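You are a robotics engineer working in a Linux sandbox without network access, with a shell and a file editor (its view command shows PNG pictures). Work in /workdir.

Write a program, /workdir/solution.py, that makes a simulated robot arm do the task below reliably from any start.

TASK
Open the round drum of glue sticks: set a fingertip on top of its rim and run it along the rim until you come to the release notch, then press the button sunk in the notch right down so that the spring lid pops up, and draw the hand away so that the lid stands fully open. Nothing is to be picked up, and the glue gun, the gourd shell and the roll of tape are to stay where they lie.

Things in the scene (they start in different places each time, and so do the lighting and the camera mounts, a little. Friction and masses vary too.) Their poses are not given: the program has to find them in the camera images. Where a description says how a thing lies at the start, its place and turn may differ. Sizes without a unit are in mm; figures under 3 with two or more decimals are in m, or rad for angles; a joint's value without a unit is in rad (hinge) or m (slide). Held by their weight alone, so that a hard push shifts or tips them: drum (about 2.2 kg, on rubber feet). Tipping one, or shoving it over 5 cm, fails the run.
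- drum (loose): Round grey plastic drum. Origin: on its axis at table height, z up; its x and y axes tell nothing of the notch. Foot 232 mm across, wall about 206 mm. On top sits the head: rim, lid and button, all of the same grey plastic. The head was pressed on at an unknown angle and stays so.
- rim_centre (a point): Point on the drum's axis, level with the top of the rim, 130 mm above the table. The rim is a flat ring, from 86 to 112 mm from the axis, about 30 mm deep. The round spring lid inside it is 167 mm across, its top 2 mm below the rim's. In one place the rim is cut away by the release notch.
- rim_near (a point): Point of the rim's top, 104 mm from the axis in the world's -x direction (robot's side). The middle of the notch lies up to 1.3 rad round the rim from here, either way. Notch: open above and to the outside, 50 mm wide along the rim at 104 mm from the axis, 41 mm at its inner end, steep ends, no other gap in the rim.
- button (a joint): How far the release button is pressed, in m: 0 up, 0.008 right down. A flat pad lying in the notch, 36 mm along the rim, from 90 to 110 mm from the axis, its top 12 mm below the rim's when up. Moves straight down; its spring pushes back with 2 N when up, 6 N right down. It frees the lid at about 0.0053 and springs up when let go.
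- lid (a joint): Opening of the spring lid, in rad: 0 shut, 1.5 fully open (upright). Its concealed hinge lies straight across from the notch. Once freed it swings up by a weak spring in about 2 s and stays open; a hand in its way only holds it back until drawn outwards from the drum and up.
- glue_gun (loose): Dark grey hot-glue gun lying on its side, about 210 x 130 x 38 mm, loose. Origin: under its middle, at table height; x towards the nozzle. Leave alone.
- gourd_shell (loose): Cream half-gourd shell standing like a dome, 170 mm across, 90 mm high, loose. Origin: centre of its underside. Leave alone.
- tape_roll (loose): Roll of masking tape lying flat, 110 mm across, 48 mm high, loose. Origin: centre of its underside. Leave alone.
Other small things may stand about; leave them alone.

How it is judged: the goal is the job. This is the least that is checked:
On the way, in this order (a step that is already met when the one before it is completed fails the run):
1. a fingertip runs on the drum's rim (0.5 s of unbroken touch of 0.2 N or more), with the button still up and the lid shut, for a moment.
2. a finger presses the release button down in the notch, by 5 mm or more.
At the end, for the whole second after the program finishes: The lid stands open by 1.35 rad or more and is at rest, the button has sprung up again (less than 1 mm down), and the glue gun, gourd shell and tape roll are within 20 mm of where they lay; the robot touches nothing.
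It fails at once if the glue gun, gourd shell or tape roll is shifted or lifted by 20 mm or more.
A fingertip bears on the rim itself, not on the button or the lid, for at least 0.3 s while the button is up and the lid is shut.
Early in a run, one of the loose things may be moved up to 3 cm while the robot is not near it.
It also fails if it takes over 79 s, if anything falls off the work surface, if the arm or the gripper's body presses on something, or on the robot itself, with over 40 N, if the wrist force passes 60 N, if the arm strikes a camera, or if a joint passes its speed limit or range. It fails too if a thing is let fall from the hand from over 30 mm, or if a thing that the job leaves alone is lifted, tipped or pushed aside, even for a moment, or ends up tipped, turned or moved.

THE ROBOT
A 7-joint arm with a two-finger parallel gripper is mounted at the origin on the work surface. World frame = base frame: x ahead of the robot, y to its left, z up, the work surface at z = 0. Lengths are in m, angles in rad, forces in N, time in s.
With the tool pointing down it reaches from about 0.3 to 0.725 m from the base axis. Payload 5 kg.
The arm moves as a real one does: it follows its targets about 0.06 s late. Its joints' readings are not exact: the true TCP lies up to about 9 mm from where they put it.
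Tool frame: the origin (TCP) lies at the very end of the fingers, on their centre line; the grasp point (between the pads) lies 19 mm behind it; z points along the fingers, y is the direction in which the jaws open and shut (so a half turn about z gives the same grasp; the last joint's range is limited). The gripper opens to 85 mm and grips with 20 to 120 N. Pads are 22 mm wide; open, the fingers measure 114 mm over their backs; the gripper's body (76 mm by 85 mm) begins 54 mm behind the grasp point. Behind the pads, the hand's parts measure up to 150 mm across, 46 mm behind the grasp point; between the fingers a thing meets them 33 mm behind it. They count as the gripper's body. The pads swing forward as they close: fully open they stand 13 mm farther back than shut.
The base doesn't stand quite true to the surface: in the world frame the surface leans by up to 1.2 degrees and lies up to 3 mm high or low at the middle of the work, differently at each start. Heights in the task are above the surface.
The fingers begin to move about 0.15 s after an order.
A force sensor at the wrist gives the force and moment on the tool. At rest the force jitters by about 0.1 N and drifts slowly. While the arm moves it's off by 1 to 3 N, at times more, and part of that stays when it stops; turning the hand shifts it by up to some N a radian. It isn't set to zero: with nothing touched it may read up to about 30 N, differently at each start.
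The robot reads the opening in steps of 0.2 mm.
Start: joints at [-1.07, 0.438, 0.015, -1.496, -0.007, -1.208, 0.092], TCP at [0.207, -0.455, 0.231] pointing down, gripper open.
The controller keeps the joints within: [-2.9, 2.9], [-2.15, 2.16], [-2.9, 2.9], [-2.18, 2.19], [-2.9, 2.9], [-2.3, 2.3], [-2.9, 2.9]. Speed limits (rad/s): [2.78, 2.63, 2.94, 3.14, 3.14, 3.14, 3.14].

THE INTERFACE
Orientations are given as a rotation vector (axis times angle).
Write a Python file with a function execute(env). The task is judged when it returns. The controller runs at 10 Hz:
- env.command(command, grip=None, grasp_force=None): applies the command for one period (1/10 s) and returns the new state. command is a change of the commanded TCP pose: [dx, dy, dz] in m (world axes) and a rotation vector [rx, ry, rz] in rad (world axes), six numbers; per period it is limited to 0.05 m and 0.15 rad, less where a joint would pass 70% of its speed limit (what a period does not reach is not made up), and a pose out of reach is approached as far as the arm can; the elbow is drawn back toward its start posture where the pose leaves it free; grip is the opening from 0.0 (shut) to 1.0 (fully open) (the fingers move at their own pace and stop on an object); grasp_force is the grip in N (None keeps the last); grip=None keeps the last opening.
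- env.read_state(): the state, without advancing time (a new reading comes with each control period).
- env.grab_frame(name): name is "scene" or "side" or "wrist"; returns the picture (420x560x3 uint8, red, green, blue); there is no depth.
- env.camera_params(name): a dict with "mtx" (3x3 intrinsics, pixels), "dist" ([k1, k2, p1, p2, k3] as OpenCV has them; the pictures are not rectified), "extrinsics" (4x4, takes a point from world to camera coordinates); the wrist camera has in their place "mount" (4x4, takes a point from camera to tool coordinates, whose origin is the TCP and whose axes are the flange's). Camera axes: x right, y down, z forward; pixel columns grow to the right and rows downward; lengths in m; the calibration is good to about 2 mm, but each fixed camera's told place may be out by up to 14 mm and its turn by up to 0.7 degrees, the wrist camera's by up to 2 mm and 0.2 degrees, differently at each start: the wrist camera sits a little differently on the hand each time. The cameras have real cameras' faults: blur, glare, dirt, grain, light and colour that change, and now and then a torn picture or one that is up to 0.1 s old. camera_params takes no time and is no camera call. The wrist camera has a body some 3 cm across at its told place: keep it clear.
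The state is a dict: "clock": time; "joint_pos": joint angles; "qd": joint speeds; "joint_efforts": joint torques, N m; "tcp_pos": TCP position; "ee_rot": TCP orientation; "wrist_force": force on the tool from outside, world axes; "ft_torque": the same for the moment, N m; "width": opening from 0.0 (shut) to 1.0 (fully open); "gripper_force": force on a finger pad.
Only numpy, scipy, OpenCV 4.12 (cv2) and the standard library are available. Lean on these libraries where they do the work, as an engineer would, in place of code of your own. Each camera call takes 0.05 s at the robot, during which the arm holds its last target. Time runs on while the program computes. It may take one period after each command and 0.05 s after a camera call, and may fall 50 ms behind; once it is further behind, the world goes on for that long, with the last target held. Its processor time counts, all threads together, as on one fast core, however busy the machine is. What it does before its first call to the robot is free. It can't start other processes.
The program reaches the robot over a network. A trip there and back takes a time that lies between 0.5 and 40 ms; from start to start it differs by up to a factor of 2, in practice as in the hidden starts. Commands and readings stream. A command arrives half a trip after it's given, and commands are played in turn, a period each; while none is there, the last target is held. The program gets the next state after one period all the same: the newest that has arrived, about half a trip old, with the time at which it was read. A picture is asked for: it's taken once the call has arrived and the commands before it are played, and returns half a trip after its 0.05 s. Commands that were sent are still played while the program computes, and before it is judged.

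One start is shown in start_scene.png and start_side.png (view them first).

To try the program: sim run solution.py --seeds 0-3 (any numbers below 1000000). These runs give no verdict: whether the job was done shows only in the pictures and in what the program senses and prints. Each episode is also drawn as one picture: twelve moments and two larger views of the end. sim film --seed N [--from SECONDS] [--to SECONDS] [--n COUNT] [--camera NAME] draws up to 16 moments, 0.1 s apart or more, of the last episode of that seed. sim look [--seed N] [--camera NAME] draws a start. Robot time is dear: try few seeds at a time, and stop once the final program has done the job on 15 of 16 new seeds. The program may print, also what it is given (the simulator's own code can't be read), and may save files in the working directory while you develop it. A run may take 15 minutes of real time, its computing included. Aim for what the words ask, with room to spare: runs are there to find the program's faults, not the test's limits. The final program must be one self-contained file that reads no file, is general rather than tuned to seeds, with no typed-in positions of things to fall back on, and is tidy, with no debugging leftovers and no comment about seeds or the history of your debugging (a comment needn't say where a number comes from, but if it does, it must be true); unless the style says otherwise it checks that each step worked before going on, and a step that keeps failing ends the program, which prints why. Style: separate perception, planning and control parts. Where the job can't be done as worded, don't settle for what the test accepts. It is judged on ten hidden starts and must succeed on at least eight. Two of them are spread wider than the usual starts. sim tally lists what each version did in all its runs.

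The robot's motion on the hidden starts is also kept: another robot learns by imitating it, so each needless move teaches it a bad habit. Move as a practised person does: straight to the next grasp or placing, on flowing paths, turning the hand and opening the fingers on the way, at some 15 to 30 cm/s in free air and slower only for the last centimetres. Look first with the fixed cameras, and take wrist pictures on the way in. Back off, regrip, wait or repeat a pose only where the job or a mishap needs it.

View /workdir/start_scene.png

View /workdir/start_side.png

```bash
cd /workdir; ls -la; sim --help; sim run --help; sim look --help; sim film --help; nproc; python3 -V
```

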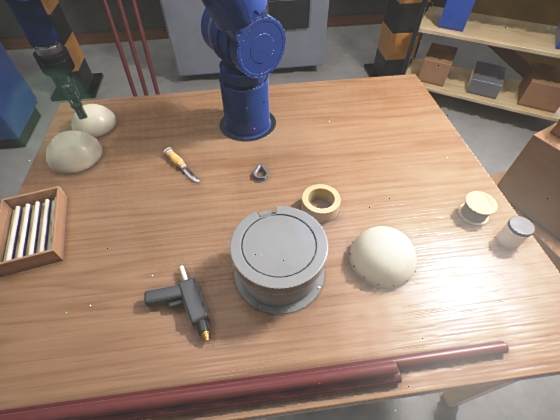

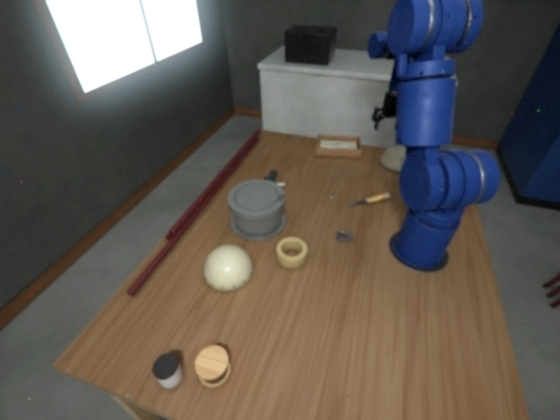

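```text
total 556
drwxr-xr-x  3 agent agent   4096 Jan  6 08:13 .
drwxr-xr-x 23 root  root    4096 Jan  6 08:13 ..
drwxr-xr-x  2 agent agent   4096 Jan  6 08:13 pics
-rw-r--r--  1 agent agent 274213 Jan  1  1970 start_scene.png
-rw-r--r--  1 agent agent 279662 Jan  1  1970 start_side.png
usage: sim [-h] {run,look,film,tally} ...

positional arguments:
  {run,look,film,tally}

options:
  -h, --help            show this help message and exit
usage: sim run [-h] [--seeds SEEDS] [--film] program

positional arguments:
  program

options:
  -h, --help     show this help message and exit
  --seeds SEEDS
  --film
usage: sim look [-h] [--seed SEED] [--camera CAMERA]

options:
  -h, --help       show this help message and exit
  --seed SEED
  --camera CAMERA
usage: sim film [-h] [--seed SEED] [--from START] [--to STOP] [--n N]
                [--camera CAMERA]

options:
  -h, --help       show this help message and exit
  --seed SEED
  --from START
  --to STOP
  --n N
  --camera CAMERA
4
Python 3.13.15
```

```bash
cd /workdir; for s in 0 1 2 3; do sim look --seed $s; done; sim look --seed 0 --camera wrist; ls -la pics; python3 -c "import cv2, scipy, numpy; print(cv2.__version__, scipy.__version__, numpy.__version__)"; sim tally
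```

```text
picture: /workdir/pics/look_1.png
picture: /workdir/pics/look_2.png
picture: /workdir/pics/look_3.png
picture: /workdir/pics/look_4.png
picture: /workdir/pics/look_5.png
total 1588
drwxr-xr-x 2 agent agent   4096 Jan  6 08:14 .
drwxr-xr-x 3 agent agent   4096 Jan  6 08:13 ..
-rw-r--r-- 1 agent agent 450827 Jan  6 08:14 look_1.png
-rw-r--r-- 1 agent agent 268049 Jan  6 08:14 look_2.png
-rw-r--r-- 1 agent agent 272010 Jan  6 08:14 look_3.png
-rw-r--r-- 1 agent agent 272374 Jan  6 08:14 look_4.png
-rw-r--r-- 1 agent agent 341640 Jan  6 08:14 look_5.png
4.12.0 1.16.1 2.3.5
no runs yet
```

View /workdir/pics/look_1.png

View /workdir/pics/look_2.png

View /workdir/pics/look_3.png

View /workdir/pics/look_4.png

View /workdir/pics/look_5.png

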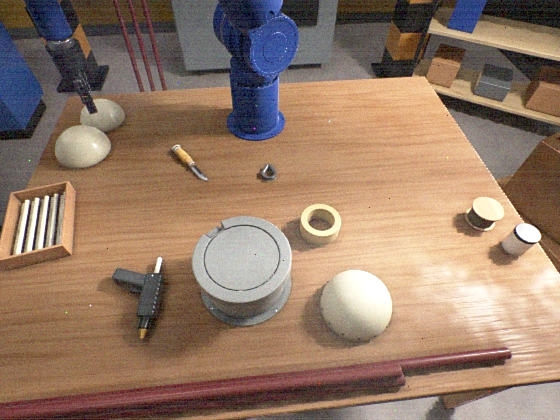

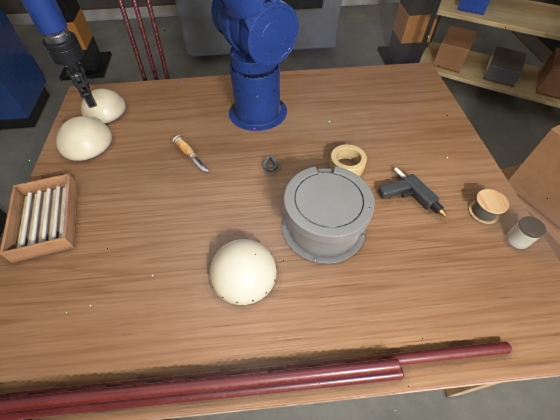

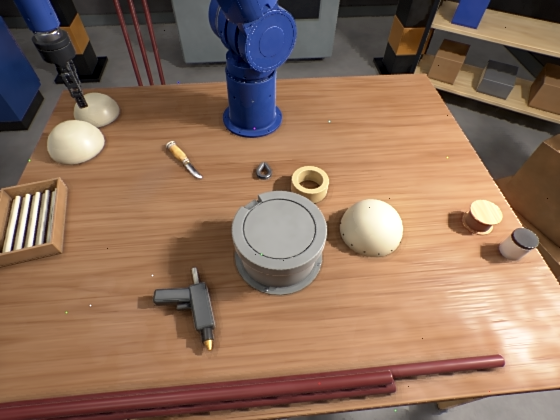

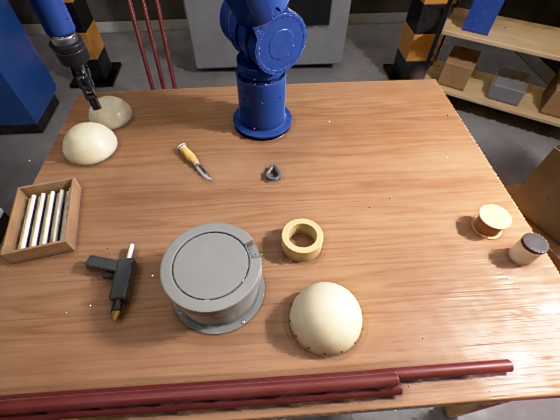

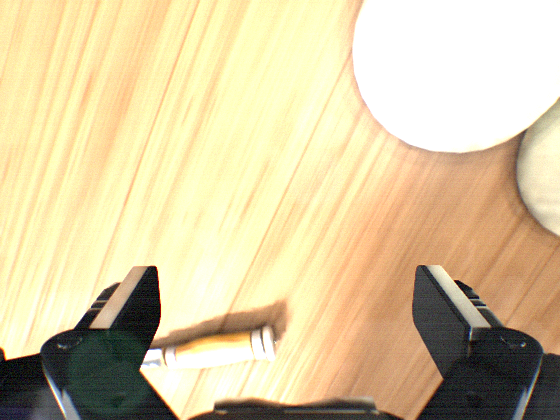

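```bash
cd /workdir; mkdir -p data; cat > probe0.py <<'E'
import pickle, time, numpy as np, os
def execute(env):
    d={'state':env.read_state()}
    for n in ('scene','side','wrist'):
        d[n+'_p']=env.camera_params(n)
        d[n]=[env.grab_frame(n) for _ in range(2 if n=='scene' else 1)]
    d['state2']=env.read_state()
    np.set_printoptions(precision=4,suppress=True)
    key='%d'%(abs(d['scene_p']['extrinsics'][0][3])*1e6)
    print(key)
    print({k:v for k,v in d.items() if k.endswith('_p') or k.startswith('state')})
    pickle.dump(d,open('data/look_%s.pkl'%key,'wb'))
E
sim run probe0.py --seeds 0-1; ls data pics
```

```text
seed 0: ran (1.53 s)
  peaks (forces smoothed over 0.04 s; joint_speed as a share of its limit): {'wrist_N': 0.03, 'joint_speed': 0.0}
  printed:
    75461
    {'state': {'clock': 0.0, 'joint_pos': array([-1.0697,  0.4381,  0.0151, -1.4968, -0.0067, -1.208 ,  0.0917]), 'qd': array([-0.0012, -0.0005, -0.0009,  0.0001,  0.0006,  0.002 ,  0.0002]), 'joint_efforts': array([ -0.4339, -69.7946,  -3.4618,  19.0786,  -1.1446,   0.04  ,
             0.0249]), 'tcp_pos': array([ 0.2064, -0.455 ,  0.2308]), 'ee_rot': array([-2.6402,  1.7014,  0.0017]), 'wrist_force': array([ 2.7906,  5.0481, -8.4355]), 'ft_torque': array([ 0.1589, -0.019 ,  0.0378]), 'gripper_force': 0.0, 'width': 1.0010538641686182}, 'scene_p': {'mtx': array([[339.9987,   0.    , 275.3963],
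           [  0.    , 339.955 , 213.5687],
           [  0.    ,   0.    ,   1.    ]]), 'dist': array([-0.0498,  0.0519, -0.0003,  0.0008, -0.0152]), 'extrinsics': array([[ 0.1079,  0.9939,  0.0217, -0.0755],
           [ 0.7849, -0.0718, -0.6155, -0.3301],
           [-0.6102,  0.0834, -0.7879,  1.2735],
           [ 0.    ,  0.    ,  0.    ,  1.    ]])}, 'side_p': {'mtx': array([[303.6133,   0.    , 281.74  ],
           [  0.    , 303.6133, 205.93  ],
           [  0.    ,   0.    ,   1.    ]]), 'dist': array([0., 0., 0., 0., 0.]), 'extrinsics': array([[-0.9474, -0.32  , -0.0022,  0.4963],
           [-0.21  ,  0.627 , -0.7502,  0.163 ],
           [ 0.2414, -0.7103, -0.6612,  1.1153],
           [ 0.    ,  0.    ,  0.    ,  1.    ]])}, 'wrist_p': {'mtx': array([[428.3912,   0.    , 276.7963],
           [  0.    , 428.3912, 189.9787],
           [  0.    ,   0.    ,   1.    ]]), 'dist': array([0., 0., 0., 0., 0.]), 'mount': array([[-0.0001, -0.9594, -0.2821,  0.0726],
           [ 1.    , -0.0002,  0.0004, -0.0032],
           [-0.0004, -0.2821,  0.9594, -0.1427],
           [ 0.    ,  0.    ,  0.    ,  1.    ]])}, 'state2': {'clock': 0.2333, 'joint_pos': array([-1.0697,  0.4381,  0.0151, -1.4968, -0.0067, -1.208 ,  0.0917]), 'qd': array([-0.0004,  0.0004, -0.0006,  0.0004,  0.0002, -0.0006, -0.0002]), 'joint_efforts': array([ -0.4223, -74.0556,  -3.4741,  19.1143,  -1.1417,   0.0502,
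            -0.0206]), 'tcp_pos': array([ 0.2064, -0.455 ,  0.2308]), 'ee_rot': array([-2.6402,  1.7014,  0.0017]), 'wrist_force': array([ 2.7478,  5.0363, -8.4993]), 'ft_torque': array([ 0.1536, -0.0037,  0.0494]), 'gripper_force': 0.0, 'width': 1.0010538641686182}}
seed 1: ran (1.55 s)
  peaks (forces smoothed over 0.04 s; joint_speed as a share of its limit): {'wrist_N': 0.02, 'joint_speed': 0.0}
  printed:
    65176
    {'state': {'clock': 0.0, 'joint_pos': array([-1.0697,  0.4381,  0.0151, -1.4968, -0.0067, -1.208 ,  0.0917]), 'qd': array([-0.0011,  0.    ,  0.0016,  0.0005,  0.0006,  0.0017,  0.0006]), 'joint_efforts': array([  0.6662, -70.0031,  -3.0354,  26.3014,  -1.0593,   0.0443,
             0.0244]), 'tcp_pos': array([ 0.2064, -0.455 ,  0.2308]), 'ee_rot': array([-2.6401,  1.7014,  0.0017]), 'wrist_force': array([ 0.6646, -5.0374, -2.1813]), 'ft_torque': array([ 0.0172, -0.0133,  0.0048]), 'gripper_force': 0.0, 'width': 1.0010538641686182}, 'scene_p': {'mtx': array([[339.9987,   0.    , 275.3963],
           [  0.    , 339.955 , 213.5687],
           [  0.    ,   0.    ,   1.    ]]), 'dist': array([-0.0498,  0.0519, -0.0003,  0.0008, -0.0152]), 'extrinsics': array([[ 0.091 ,  0.9958, -0.0102, -0.0652],
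           [ 0.8058, -0.0796, -0.5868, -0.3833],
           [-0.5852,  0.0452, -0.8097,  1.2472],
           [ 0.    ,  0.    ,  0.    ,  1.    ]])}, 'side_p': {'mtx': array([[303.6133,   0.    , 281.74  ],
           [  0.    , 303.6133, 205.93  ],
           [  0.    ,   0.    ,   1.    ]]), 'dist': array([0., 0., 0., 0., 0.]), 'extrinsics': array([[-0.9579, -0.2865,  0.0179,  0.4844],
           [-0.1993,  0.6188, -0.7598,  0.1683],
           [ 0.2066, -0.7314, -0.6499,  1.1228],
           [ 0.    ,  0.    ,  0.    ,  1.    ]])}, 'wrist_p': {'mtx': array([[428.3912,   0.    , 276.7963],
           [  0.    , 428.3912, 189.9787],
           [  0.    ,   0.    ,   1.    ]]), 'dist': array([0., 0., 0., 0., 0.]), 'mount': array([[-0.0001, -0.9594, -0.2821,  0.0726],
           [ 1.    , -0.0002,  0.0004, -0.0032],
           [-0.0004, -0.2821,  0.9594, -0.1427],
           [ 0.    ,  0.    ,  0.    ,  1.    ]])}, 'state2': {'clock': 0.25, 'joint_pos': array([-1.0697,  0.4381,  0.0151, -1.4968, -0.0067, -1.208 ,  0.0917]), 'qd': array([-0.0004,  0.0004,  0.0002, -0.0013,  0.0001,  0.0008, -0.0003]), 'joint_efforts': array([  0.6846, -74.6592,  -3.0365,  28.1064,  -1.0887,   0.0531,
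             0.0238]), 'tcp_pos': array([ 0.2064, -0.455 ,  0.2308]), 'ee_rot': array([-2.6401,  1.7014,  0.0017]), 'wrist_force': array([ 0.6484, -5.026 , -2.3534]), 'ft_torque': array([0.0109, 0.0032, 0.008 ]), 'gripper_force': 0.0, 'width': 1.0010538641686182}}
2 run
data:
look_65176.pkl
look_75461.pkl

pics:
look_1.png
look_2.png
look_3.png
look_4.png
look_5.png
```

```bash
cd /workdir; mkdir -p looks; for s in $(seq 0 39); do p=$(sim look --seed $s | awk '{print $2}'); mv $p looks/s$s.png; done; cat > t1.py <<'E'
import pickle,cv2,numpy as np,glob
d=pickle.load(open('data/look_75461.pkl','rb'));p=d['scene_p']
print(np.linalg.inv(p['extrinsics']))
res=.0025
X,Y=np.meshgrid(np.arange(.2,.95,res),np.arange(-.5,.5,res),indexing='ij')
P=np.stack([X,Y,0*X+.13],-1).reshape(-1,3)
E=p['extrinsics']
uv=cv2.projectPoints(P,cv2.Rodrigues(E[:3,:3])[0],E[:3,3],p['mtx'],p['dist'])[0].reshape(*X.shape,2).astype('f4')
tiles=[]
for s in range(40):
    im=cv2.imread(f'looks/s{s}.png')
    top=cv2.remap(im,uv,None,cv2.INTER_LINEAR)
    g=np.log(cv2.cvtColor(top,cv2.COLOR_BGR2GRAY).astype('f4')+10)
    ridge=np.clip(cv2.GaussianBlur(g,(0,0),2)-cv2.GaussianBlur(g,(0,0),.7),-.08,.08)
    k=np.hypot(*np.mgrid[-48:49,-48:49])*res
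    ring=np.exp(-.5*((k-.085)/.002)**2);ring/=ring.sum()
    sc=cv2.filter2D(ridge,-1,ring.astype('f4'))
    i,j=np.unravel_index(sc.argmax(),sc.shape)
    s2=sc.copy();cv2.circle(s2,(j,i),20,0,-1)
    print(s,X[i,j].round(3),Y[i,j].round(3),sc.max().round(3),s2.max().round(3))
    t=cv2.resize(cv2.getRectSubPix(top,(110,110),(float(j),float(i))),None,fx=2,fy=2,interpolation=cv2.INTER_CUBIC)
    cv2.putText(t,str(s),(2,14),0,.5,(0,255,0));tiles.append(t)
cv2.imwrite('m.png',np.vstack([np.hstack(tiles[i:i+8]) for i in range(0,40,8)]))
E
python3 t1.py
```

View /workdir/m.png

```text
[[ 0.10787834  0.7848756  -0.61019059  1.04424286]
 [ 0.99392811 -0.07177518  0.08339808 -0.05488965]
 [ 0.02166058 -0.61548242 -0.78785291  0.8017834 ]
 [ 0.          0.          0.          1.        ]]
0 0.638 -0.072 0.047 0.026
1 0.675 -0.08 0.032 0.029
2 0.595 0.248 0.02 0.016
3 0.653 -0.142 0.049 0.032
4 0.64 -0.002 0.041 0.04
5 0.55 0.188 0.046 0.035
6 0.603 -0.11 0.055 0.029
7 0.535 -0.122 0.025 0.018
8 0.555 0.188 0.045 0.035
9 0.638 0.003 0.047 0.03
10 0.583 0.113 0.028 0.023
11 0.73 0.275 0.031 0.022
12 0.448 0.245 0.034 0.021
13 0.778 0.415 0.027 0.017
14 0.533 0.023 0.026 0.023
15 0.228 -0.035 0.025 0.024
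16 0.535 -0.037 0.025 0.015
17 0.703 0.153 0.021 0.019
18 0.615 0.123 0.053 0.032
19 0.55 0.035 0.055 0.031
20 0.63 -0.277 0.034 0.018
21 0.523 0.008 0.025 0.019
22 0.455 -0.222 0.05 0.029
23 0.62 0.04 0.039 0.027
24 0.635 -0.227 0.039 0.028
25 0.548 -0.13 0.053 0.041
26 0.565 -0.13 0.039 0.034
27 0.578 -0.1 0.049 0.031
28 0.208 -0.472 0.016 0.016
29 0.6 0.103 0.053 0.025
30 0.588 -0.122 0.042 0.034
31 0.613 -0.115 0.04 0.035
32 0.528 0.02 0.058 0.03
33 0.51 0.03 0.04 0.03
34 0.478 0.165 0.039 0.018
35 0.61 -0.122 0.05 0.031
36 0.61 -0.18 0.055 0.03
37 0.57 0.098 0.053 0.021
38 0.62 -0.045 0.041 0.026
39 0.65 0.16 0.033 0.02
```

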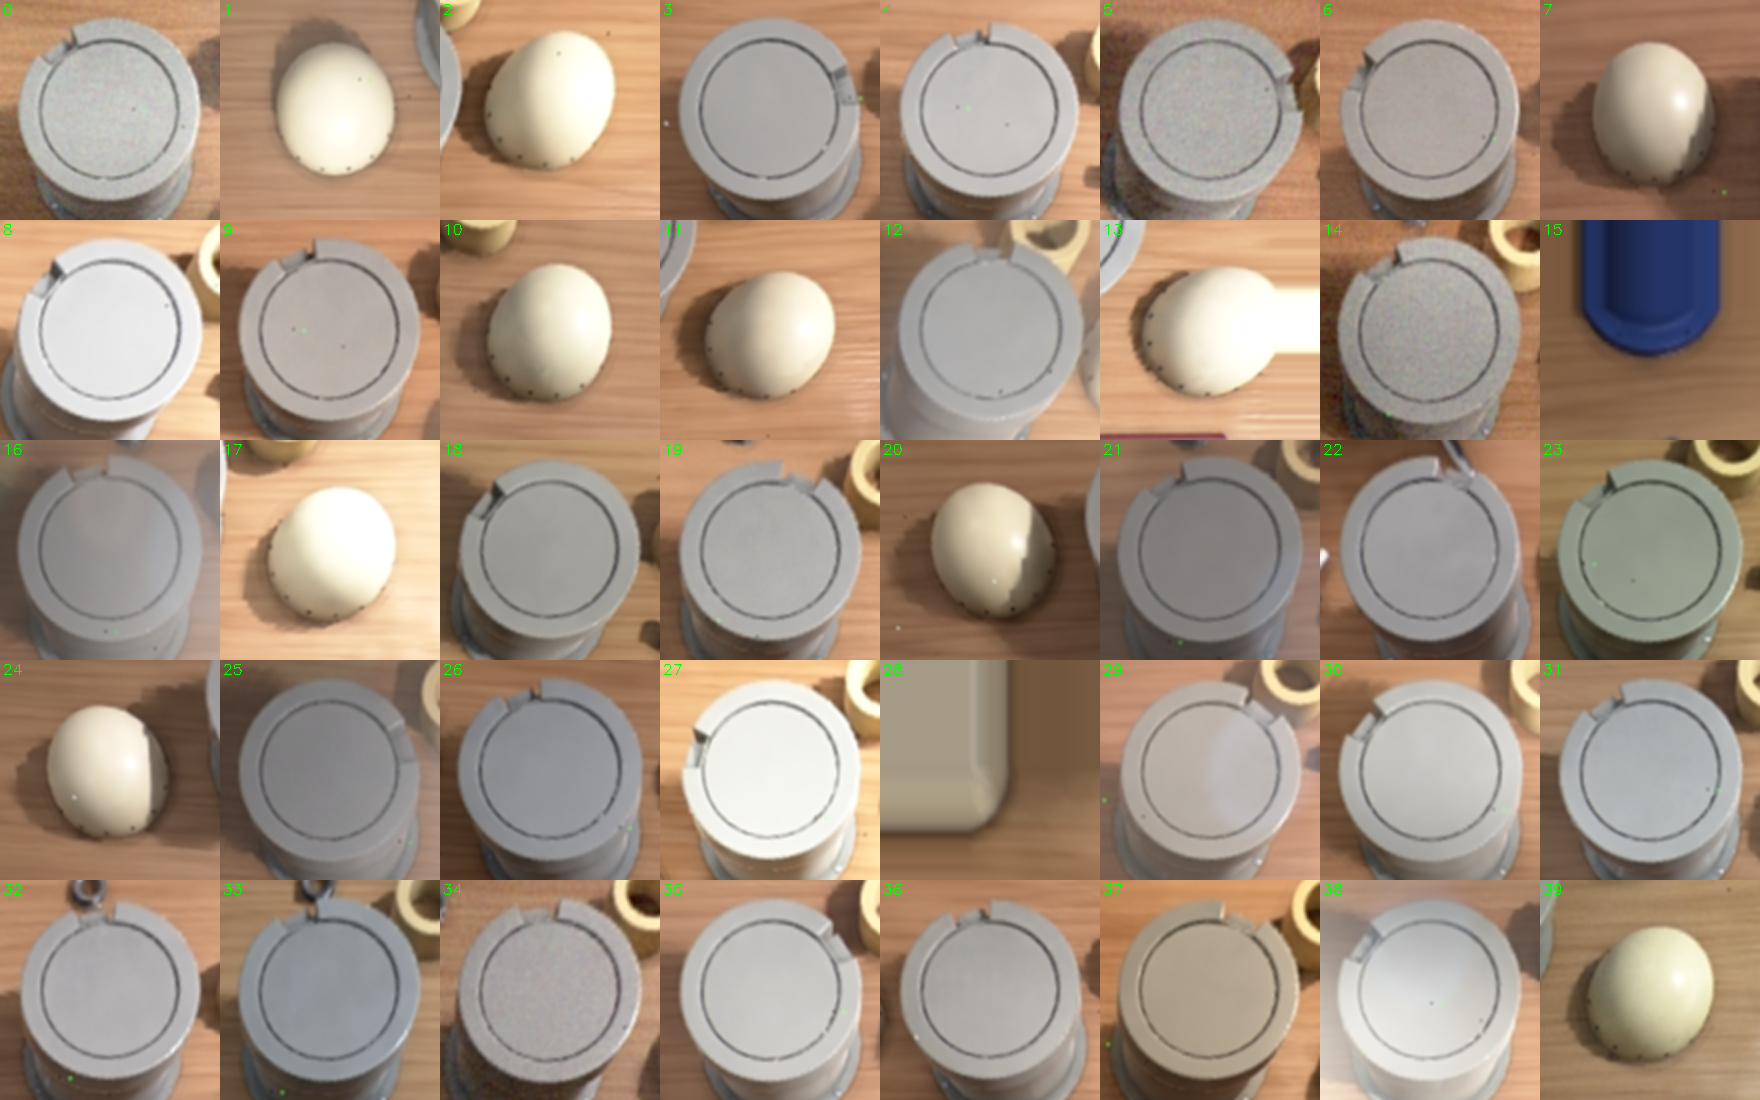

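```bash
cd /workdir; cat > t1.py <<'E'
import pickle,cv2,numpy as np,glob,time
d=pickle.load(open('data/look_75461.pkl','rb'));p=d['scene_p']
res=.0025
X,Y=np.meshgrid(np.arange(.2,.95,res),np.arange(-.5,.5,res),indexing='ij')
P=np.stack([X,Y,0*X+.13],-1).reshape(-1,3)
E=p['extrinsics']
uv=cv2.projectPoints(P,cv2.Rodrigues(E[:3,:3])[0],E[:3,3],p['mtx'],p['dist'])[0].reshape(*X.shape,2).astype('f4')
tiles=[]
k=np.hypot(*np.mgrid[-48:49,-48:49])*res
def band(a,b):
    m=((k>=a)&(k<=b)).astype('f4');return m/m.sum()
for s in range(40):
    im=cv2.imread(f'looks/s{s}.png');t0=time.time()
    top=cv2.remap(im,uv,None,cv2.INTER_LINEAR)
    g=np.log(cv2.GaussianBlur(cv2.cvtColor(top,cv2.COLOR_BGR2GRAY).astype('f4'),(0,0),.7)+10)
    bh=cv2.morphologyEx(g,cv2.MORPH_BLACKHAT,cv2.getStructuringElement(cv2.MORPH_ELLIPSE,(5,5)))
    bh=np.minimum(bh,.08)
    sc=cv2.filter2D(bh,-1,band(.081,.089)-.5*band(.06,.076)-.5*band(.094,.104))
    i,j=np.unravel_index(sc.argmax(),sc.shape)
    s2=sc.copy();cv2.circle(s2,(j,i),20,0,-1)
    print(s,X[i,j].round(3),Y[i,j].round(3),sc.max().round(3),s2.max().round(3),round(time.time()-t0,3))
    t=cv2.resize(cv2.getRectSubPix(top,(110,110),(float(j),float(i))),None,fx=2,fy=2,interpolation=cv2.INTER_CUBIC)
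    cv2.putText(t,str(s),(2,14),0,.5,(0,255,0));tiles.append(t)
cv2.imwrite('m.png',np.vstack([np.hstack(tiles[i:i+8]) for i in range(0,40,8)]))
E
python3 t1.py
```

View /workdir/m.png

```text
0 0.638 -0.072 0.06 0.019 0.007
1 0.493 0.158 0.029 0.024 0.006
2 0.565 0.023 0.044 0.019 0.005
3 0.65 -0.142 0.068 0.036 0.005
4 0.64 -0.002 0.062 0.024 0.005
5 0.55 0.188 0.059 0.032 0.005
6 0.603 -0.11 0.066 0.026 0.005
7 0.545 -0.117 0.028 0.024 0.005
8 0.555 0.188 0.064 0.029 0.004
9 0.638 0.003 0.064 0.022 0.005
10 0.51 -0.147 0.048 0.026 0.005
11 0.6 0.068 0.056 0.022 0.006
12 0.448 0.245 0.054 0.015 0.005
13 0.778 0.415 0.03 0.028 0.005
14 0.535 0.02 0.049 0.027 0.005
15 0.635 0.028 0.052 0.028 0.005
16 0.535 -0.037 0.05 0.012 0.005
17 0.603 -0.095 0.051 0.021 0.005
18 0.615 0.123 0.068 0.032 0.005
19 0.55 0.035 0.068 0.029 0.005
20 0.585 -0.04 0.039 0.031 0.005
21 0.523 0.008 0.053 0.014 0.005
22 0.455 -0.222 0.065 0.026 0.005
23 0.623 0.04 0.062 0.032 0.005
24 0.535 0.008 0.055 0.032 0.005
25 0.548 -0.13 0.068 0.03 0.005
26 0.565 -0.13 0.061 0.029 0.005
27 0.578 -0.1 0.066 0.028 0.004
28 0.575 0.055 0.05 0.017 0.005
29 0.6 0.103 0.066 0.017 0.005
30 0.59 -0.122 0.063 0.026 0.005
31 0.615 -0.115 0.063 0.027 0.005
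32 0.528 0.02 0.07 0.026 0.005
33 0.51 0.03 0.061 0.025 0.005
34 0.478 0.165 0.057 0.014 0.005
35 0.61 -0.12 0.067 0.024 0.005
36 0.61 -0.18 0.068 0.027 0.005
37 0.57 0.098 0.068 0.02 0.005
38 0.62 -0.047 0.059 0.025 0.005
39 0.503 -0.07 0.038 0.028 0.005
```

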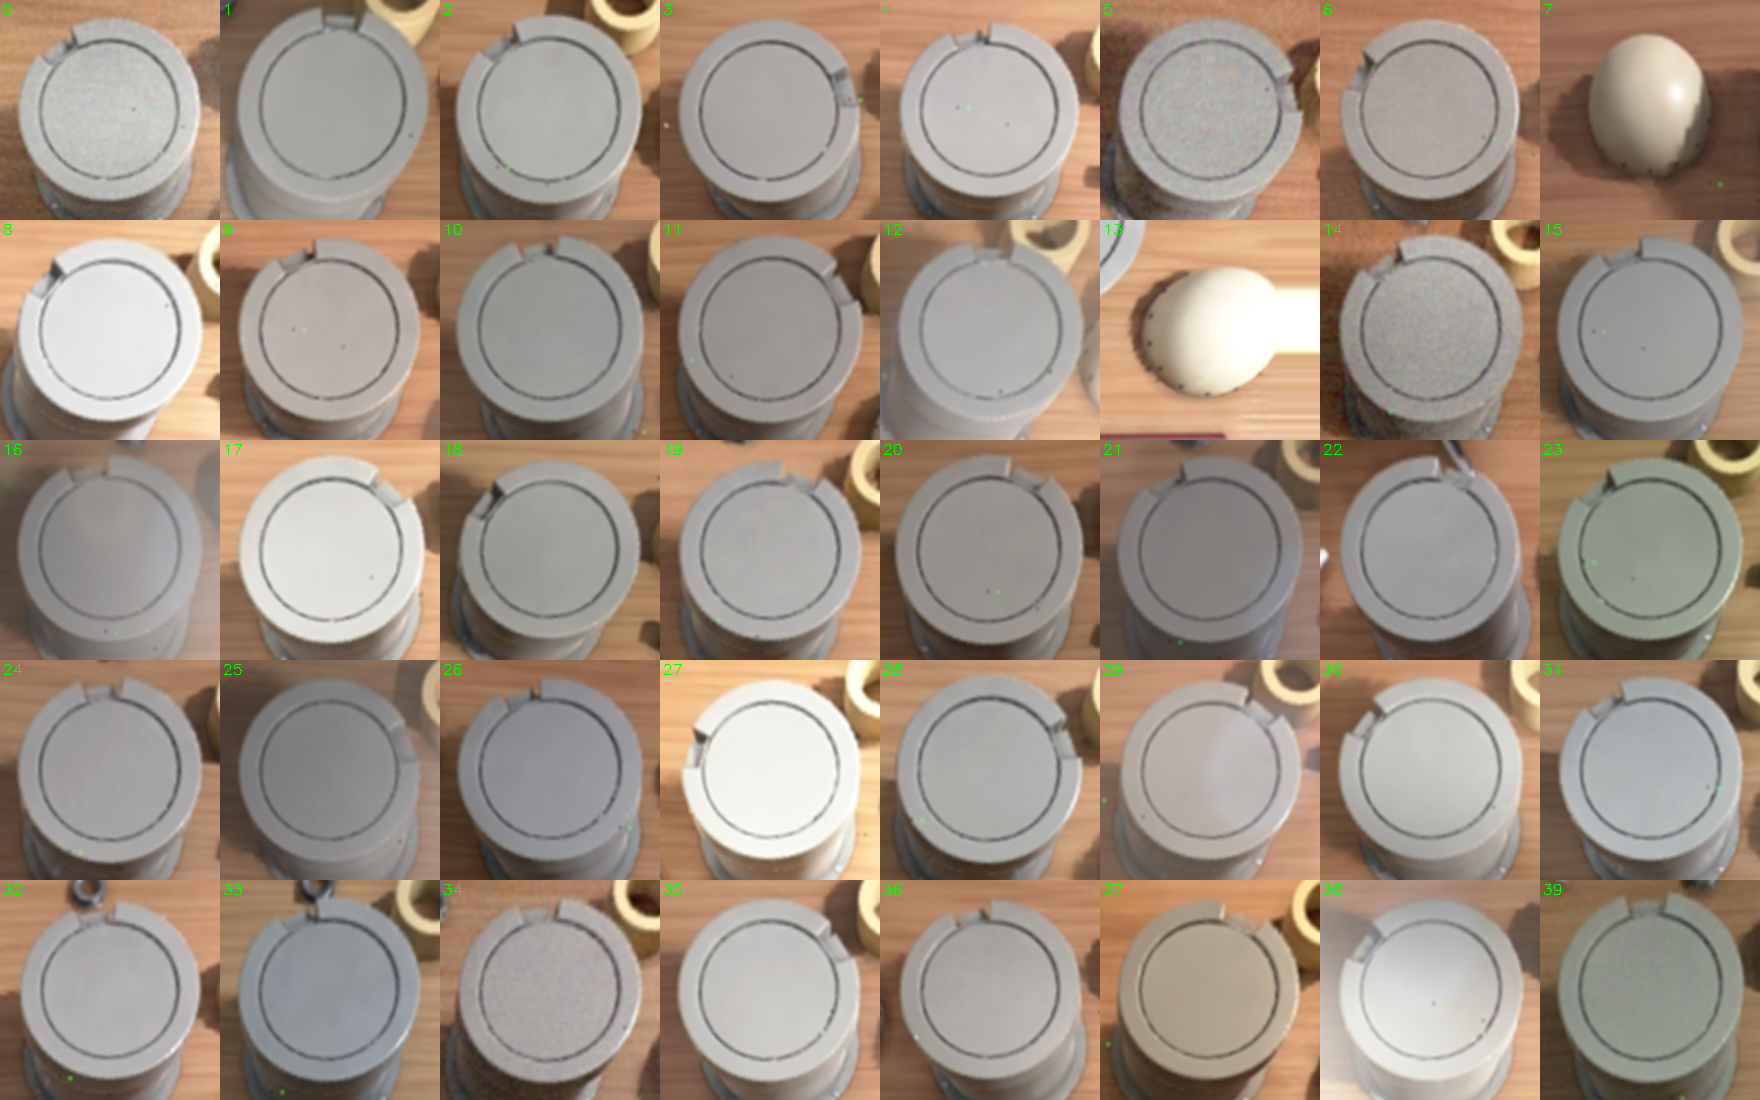

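```bash
cd /workdir; cat > rec.py <<'E'

# ---- development recorder ----
import pickle as _pk, time as _tm
_execute = execute
class _Rec:
    def __init__(s, env): s.env=env; s.log=[]; s.p={}
    def read_state(s):
        st=s.env.read_state(); s.log.append(('read',st)); return st
    def command(s,c,grip=None,grasp_force=None):
        st=s.env.command(c,grip=grip,grasp_force=grasp_force); s.log.append(('cmd',st,np.array(c))); return st
    def grab_frame(s,n):
        im=s.env.grab_frame(n); s.log.append(('img',s.env.read_state(),n,im)); return im
    def camera_params(s,n):
        s.p[n]=s.env.camera_params(n); return s.p[n]
def execute(env):
    r=_Rec(env)
    try: _execute(r)
    finally:
        for n in ('scene','side','wrist'): r.camera_params(n)
        key='%d'%(abs(r.p['scene']['extrinsics'][0][3])*1e6)
        print('key',key)
        _pk.dump({'log':r.log,'p':r.p},open('data/run_%s.pkl'%key,'wb'))
E
cat > probe1.py <<'E'
import cv2,numpy as np
from scipy.spatial.transform import Rotation as R
from scipy.ndimage import uniform_filter1d
def execute(env):
    res=.0025
    X,Y=np.meshgrid(np.arange(.3,.85,res),np.arange(-.45,.45,res),indexing='ij')
    P=np.stack([X,Y,0*X+.13],-1).reshape(-1,3)
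    k=np.hypot(*np.mgrid[-48:49,-48:49])*res
    def band(a,b):
        m=((k>=a)&(k<=b)).astype('f4');return m/m.sum()
    p=env.camera_params('scene');E=p['extrinsics']
    def proj(P): return cv2.projectPoints(P.reshape(-1,3),cv2.Rodrigues(E[:3,:3])[0],E[:3,3],p['mtx'],p['dist'])[0].reshape(*P.shape[:-1],2).astype('f4')
    uv=proj(P).reshape(*X.shape,2)
    im=env.grab_frame('scene')
    top=cv2.remap(im,uv,None,cv2.INTER_LINEAR)
    g=np.log(cv2.GaussianBlur(cv2.cvtColor(top,cv2.COLOR_RGB2GRAY).astype('f4'),(0,0),.7)+10)
    bh=np.minimum(cv2.morphologyEx(g,cv2.MORPH_BLACKHAT,cv2.getStructuringElement(cv2.MORPH_ELLIPSE,(5,5))),.08)
    sc=cv2.filter2D(bh,-1,band(.081,.089)-.5*band(.06,.076)-.5*band(.094,.104))
    i,j=np.unravel_index(sc.argmax(),sc.shape);c=np.array([X[i,j],Y[i,j],.13])
    a=np.pi+np.arange(-1.7,1.7,.02);r=np.arange(.091,.108,.001)
    Q=c+r[:,None,None]*np.stack([np.cos(a),np.sin(a),0*a],-1)
    pol=cv2.remap(im,proj(Q),None,cv2.INTER_LINEAR).astype(float)
    e=uniform_filter1d(np.abs(pol-np.median(pol,1,keepdims=True)).mean((0,2)),24)
    phi=a[e.argmax()];print(c,sc.max(),phi-np.pi)
    st=env.read_state();p0=st['tcp_pos'].copy();R0=R.from_rotvec(st['ee_rot'])
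    d=phi-np.pi;az=np.arctan2(c[1],c[0]-.1)
    s=1 if az+np.pi/2-d<2.3 else -1
    yaw=d-s*np.pi/2
    b=phi-s*.65
    goal=c+[.1*np.cos(b),.1*np.sin(b),.12]
    y0=np.arctan2(*R0.as_matrix()[1::-1,0])
    pol0=np.array([np.hypot(*p0[:2]),np.arctan2(p0[1],p0[0]),p0[2],y0]);pol1=np.array([np.hypot(*goal[:2]),np.arctan2(goal[1],goal[0]),goal[2],yaw])
    cur=p0;cy=y0;N=30
    for n in range(1,N+1):
        t=n/N;q=pol0+(pol1-pol0)*(3*t*t-2*t**3)
        nx=np.array([q[0]*np.cos(q[1]),q[0]*np.sin(q[1]),q[2]])
        st=env.command([*(nx-cur),0,0,q[3]-cy],grip=0.0);cur=nx;cy=q[3]
        if n in(22,26):env.grab_frame('wrist')
    for dz,m in((0,3),(-.01,5),(0,3),(-.01,4),(0,3)):
        for _ in range(m): st=env.command([0,0,dz,0,0,0]);cur=cur+[0,0,dz]
        env.grab_frame('wrist')
    print(cur,st['tcp_pos'],st['joint_pos'])
    env.grab_frame('scene')
E
cat probe1.py rec.py > dev.py; sim run dev.py --seeds 0,3,12 || sim run dev.py --seeds 2-4
```

```text
seed 0: ran (6.67 s)
  peaks (forces smoothed over 0.04 s; joint_speed as a share of its limit): {'wrist_N': 1.84, 'joint_speed': 0.16}
  printed:
    [ 0.6375 -0.0725  0.13  ] 0.05971498 0.6800000000000024
    [ 0.537545   -0.07549955  0.16      ] [ 0.53539404 -0.07558605  0.15744132] [-0.12955977  0.58081747  0.10644674 -1.48610743 -0.06539588 -1.08485074
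      0.88155182]
    key 75461
seed 3: ran (6.68 s)
  peaks (forces smoothed over 0.04 s; joint_speed as a share of its limit): {'wrist_N': 1.83, 'joint_speed': 0.14}
  printed:
    [ 0.66  -0.135  0.13 ] 0.058777343 -1.2399999999999995
    [ 0.57690593 -0.0793639   0.16      ] [ 0.57425604 -0.07920383  0.15739831] [-0.19154686  0.64200352  0.21426899 -1.36923447 -0.13894241 -1.15222115
     -0.29240904]
    key 47516
seed 12: ran (6.68 s)
  peaks (forces smoothed over 0.04 s; joint_speed as a share of its limit): {'wrist_N': 3.09, 'joint_speed': 0.37}
  printed:
    [0.4725 0.255  0.13  ] 0.04123964 -0.019999999999998685
    [0.39411783 0.3170986  0.16      ] [0.3923586  0.31511872 0.15750434] [ 0.70656564  0.50974818  0.07986276 -1.61313261 -0.04496889 -1.02743479
      2.39095657]
    key 86804
seed 0 drawn, picture: /workdir/pics/film_5_0.png
seed 3 drawn, picture: /workdir/pics/film_5_3.png
seed 12 drawn, picture: /workdir/pics/film_5_12.png
3 run
```

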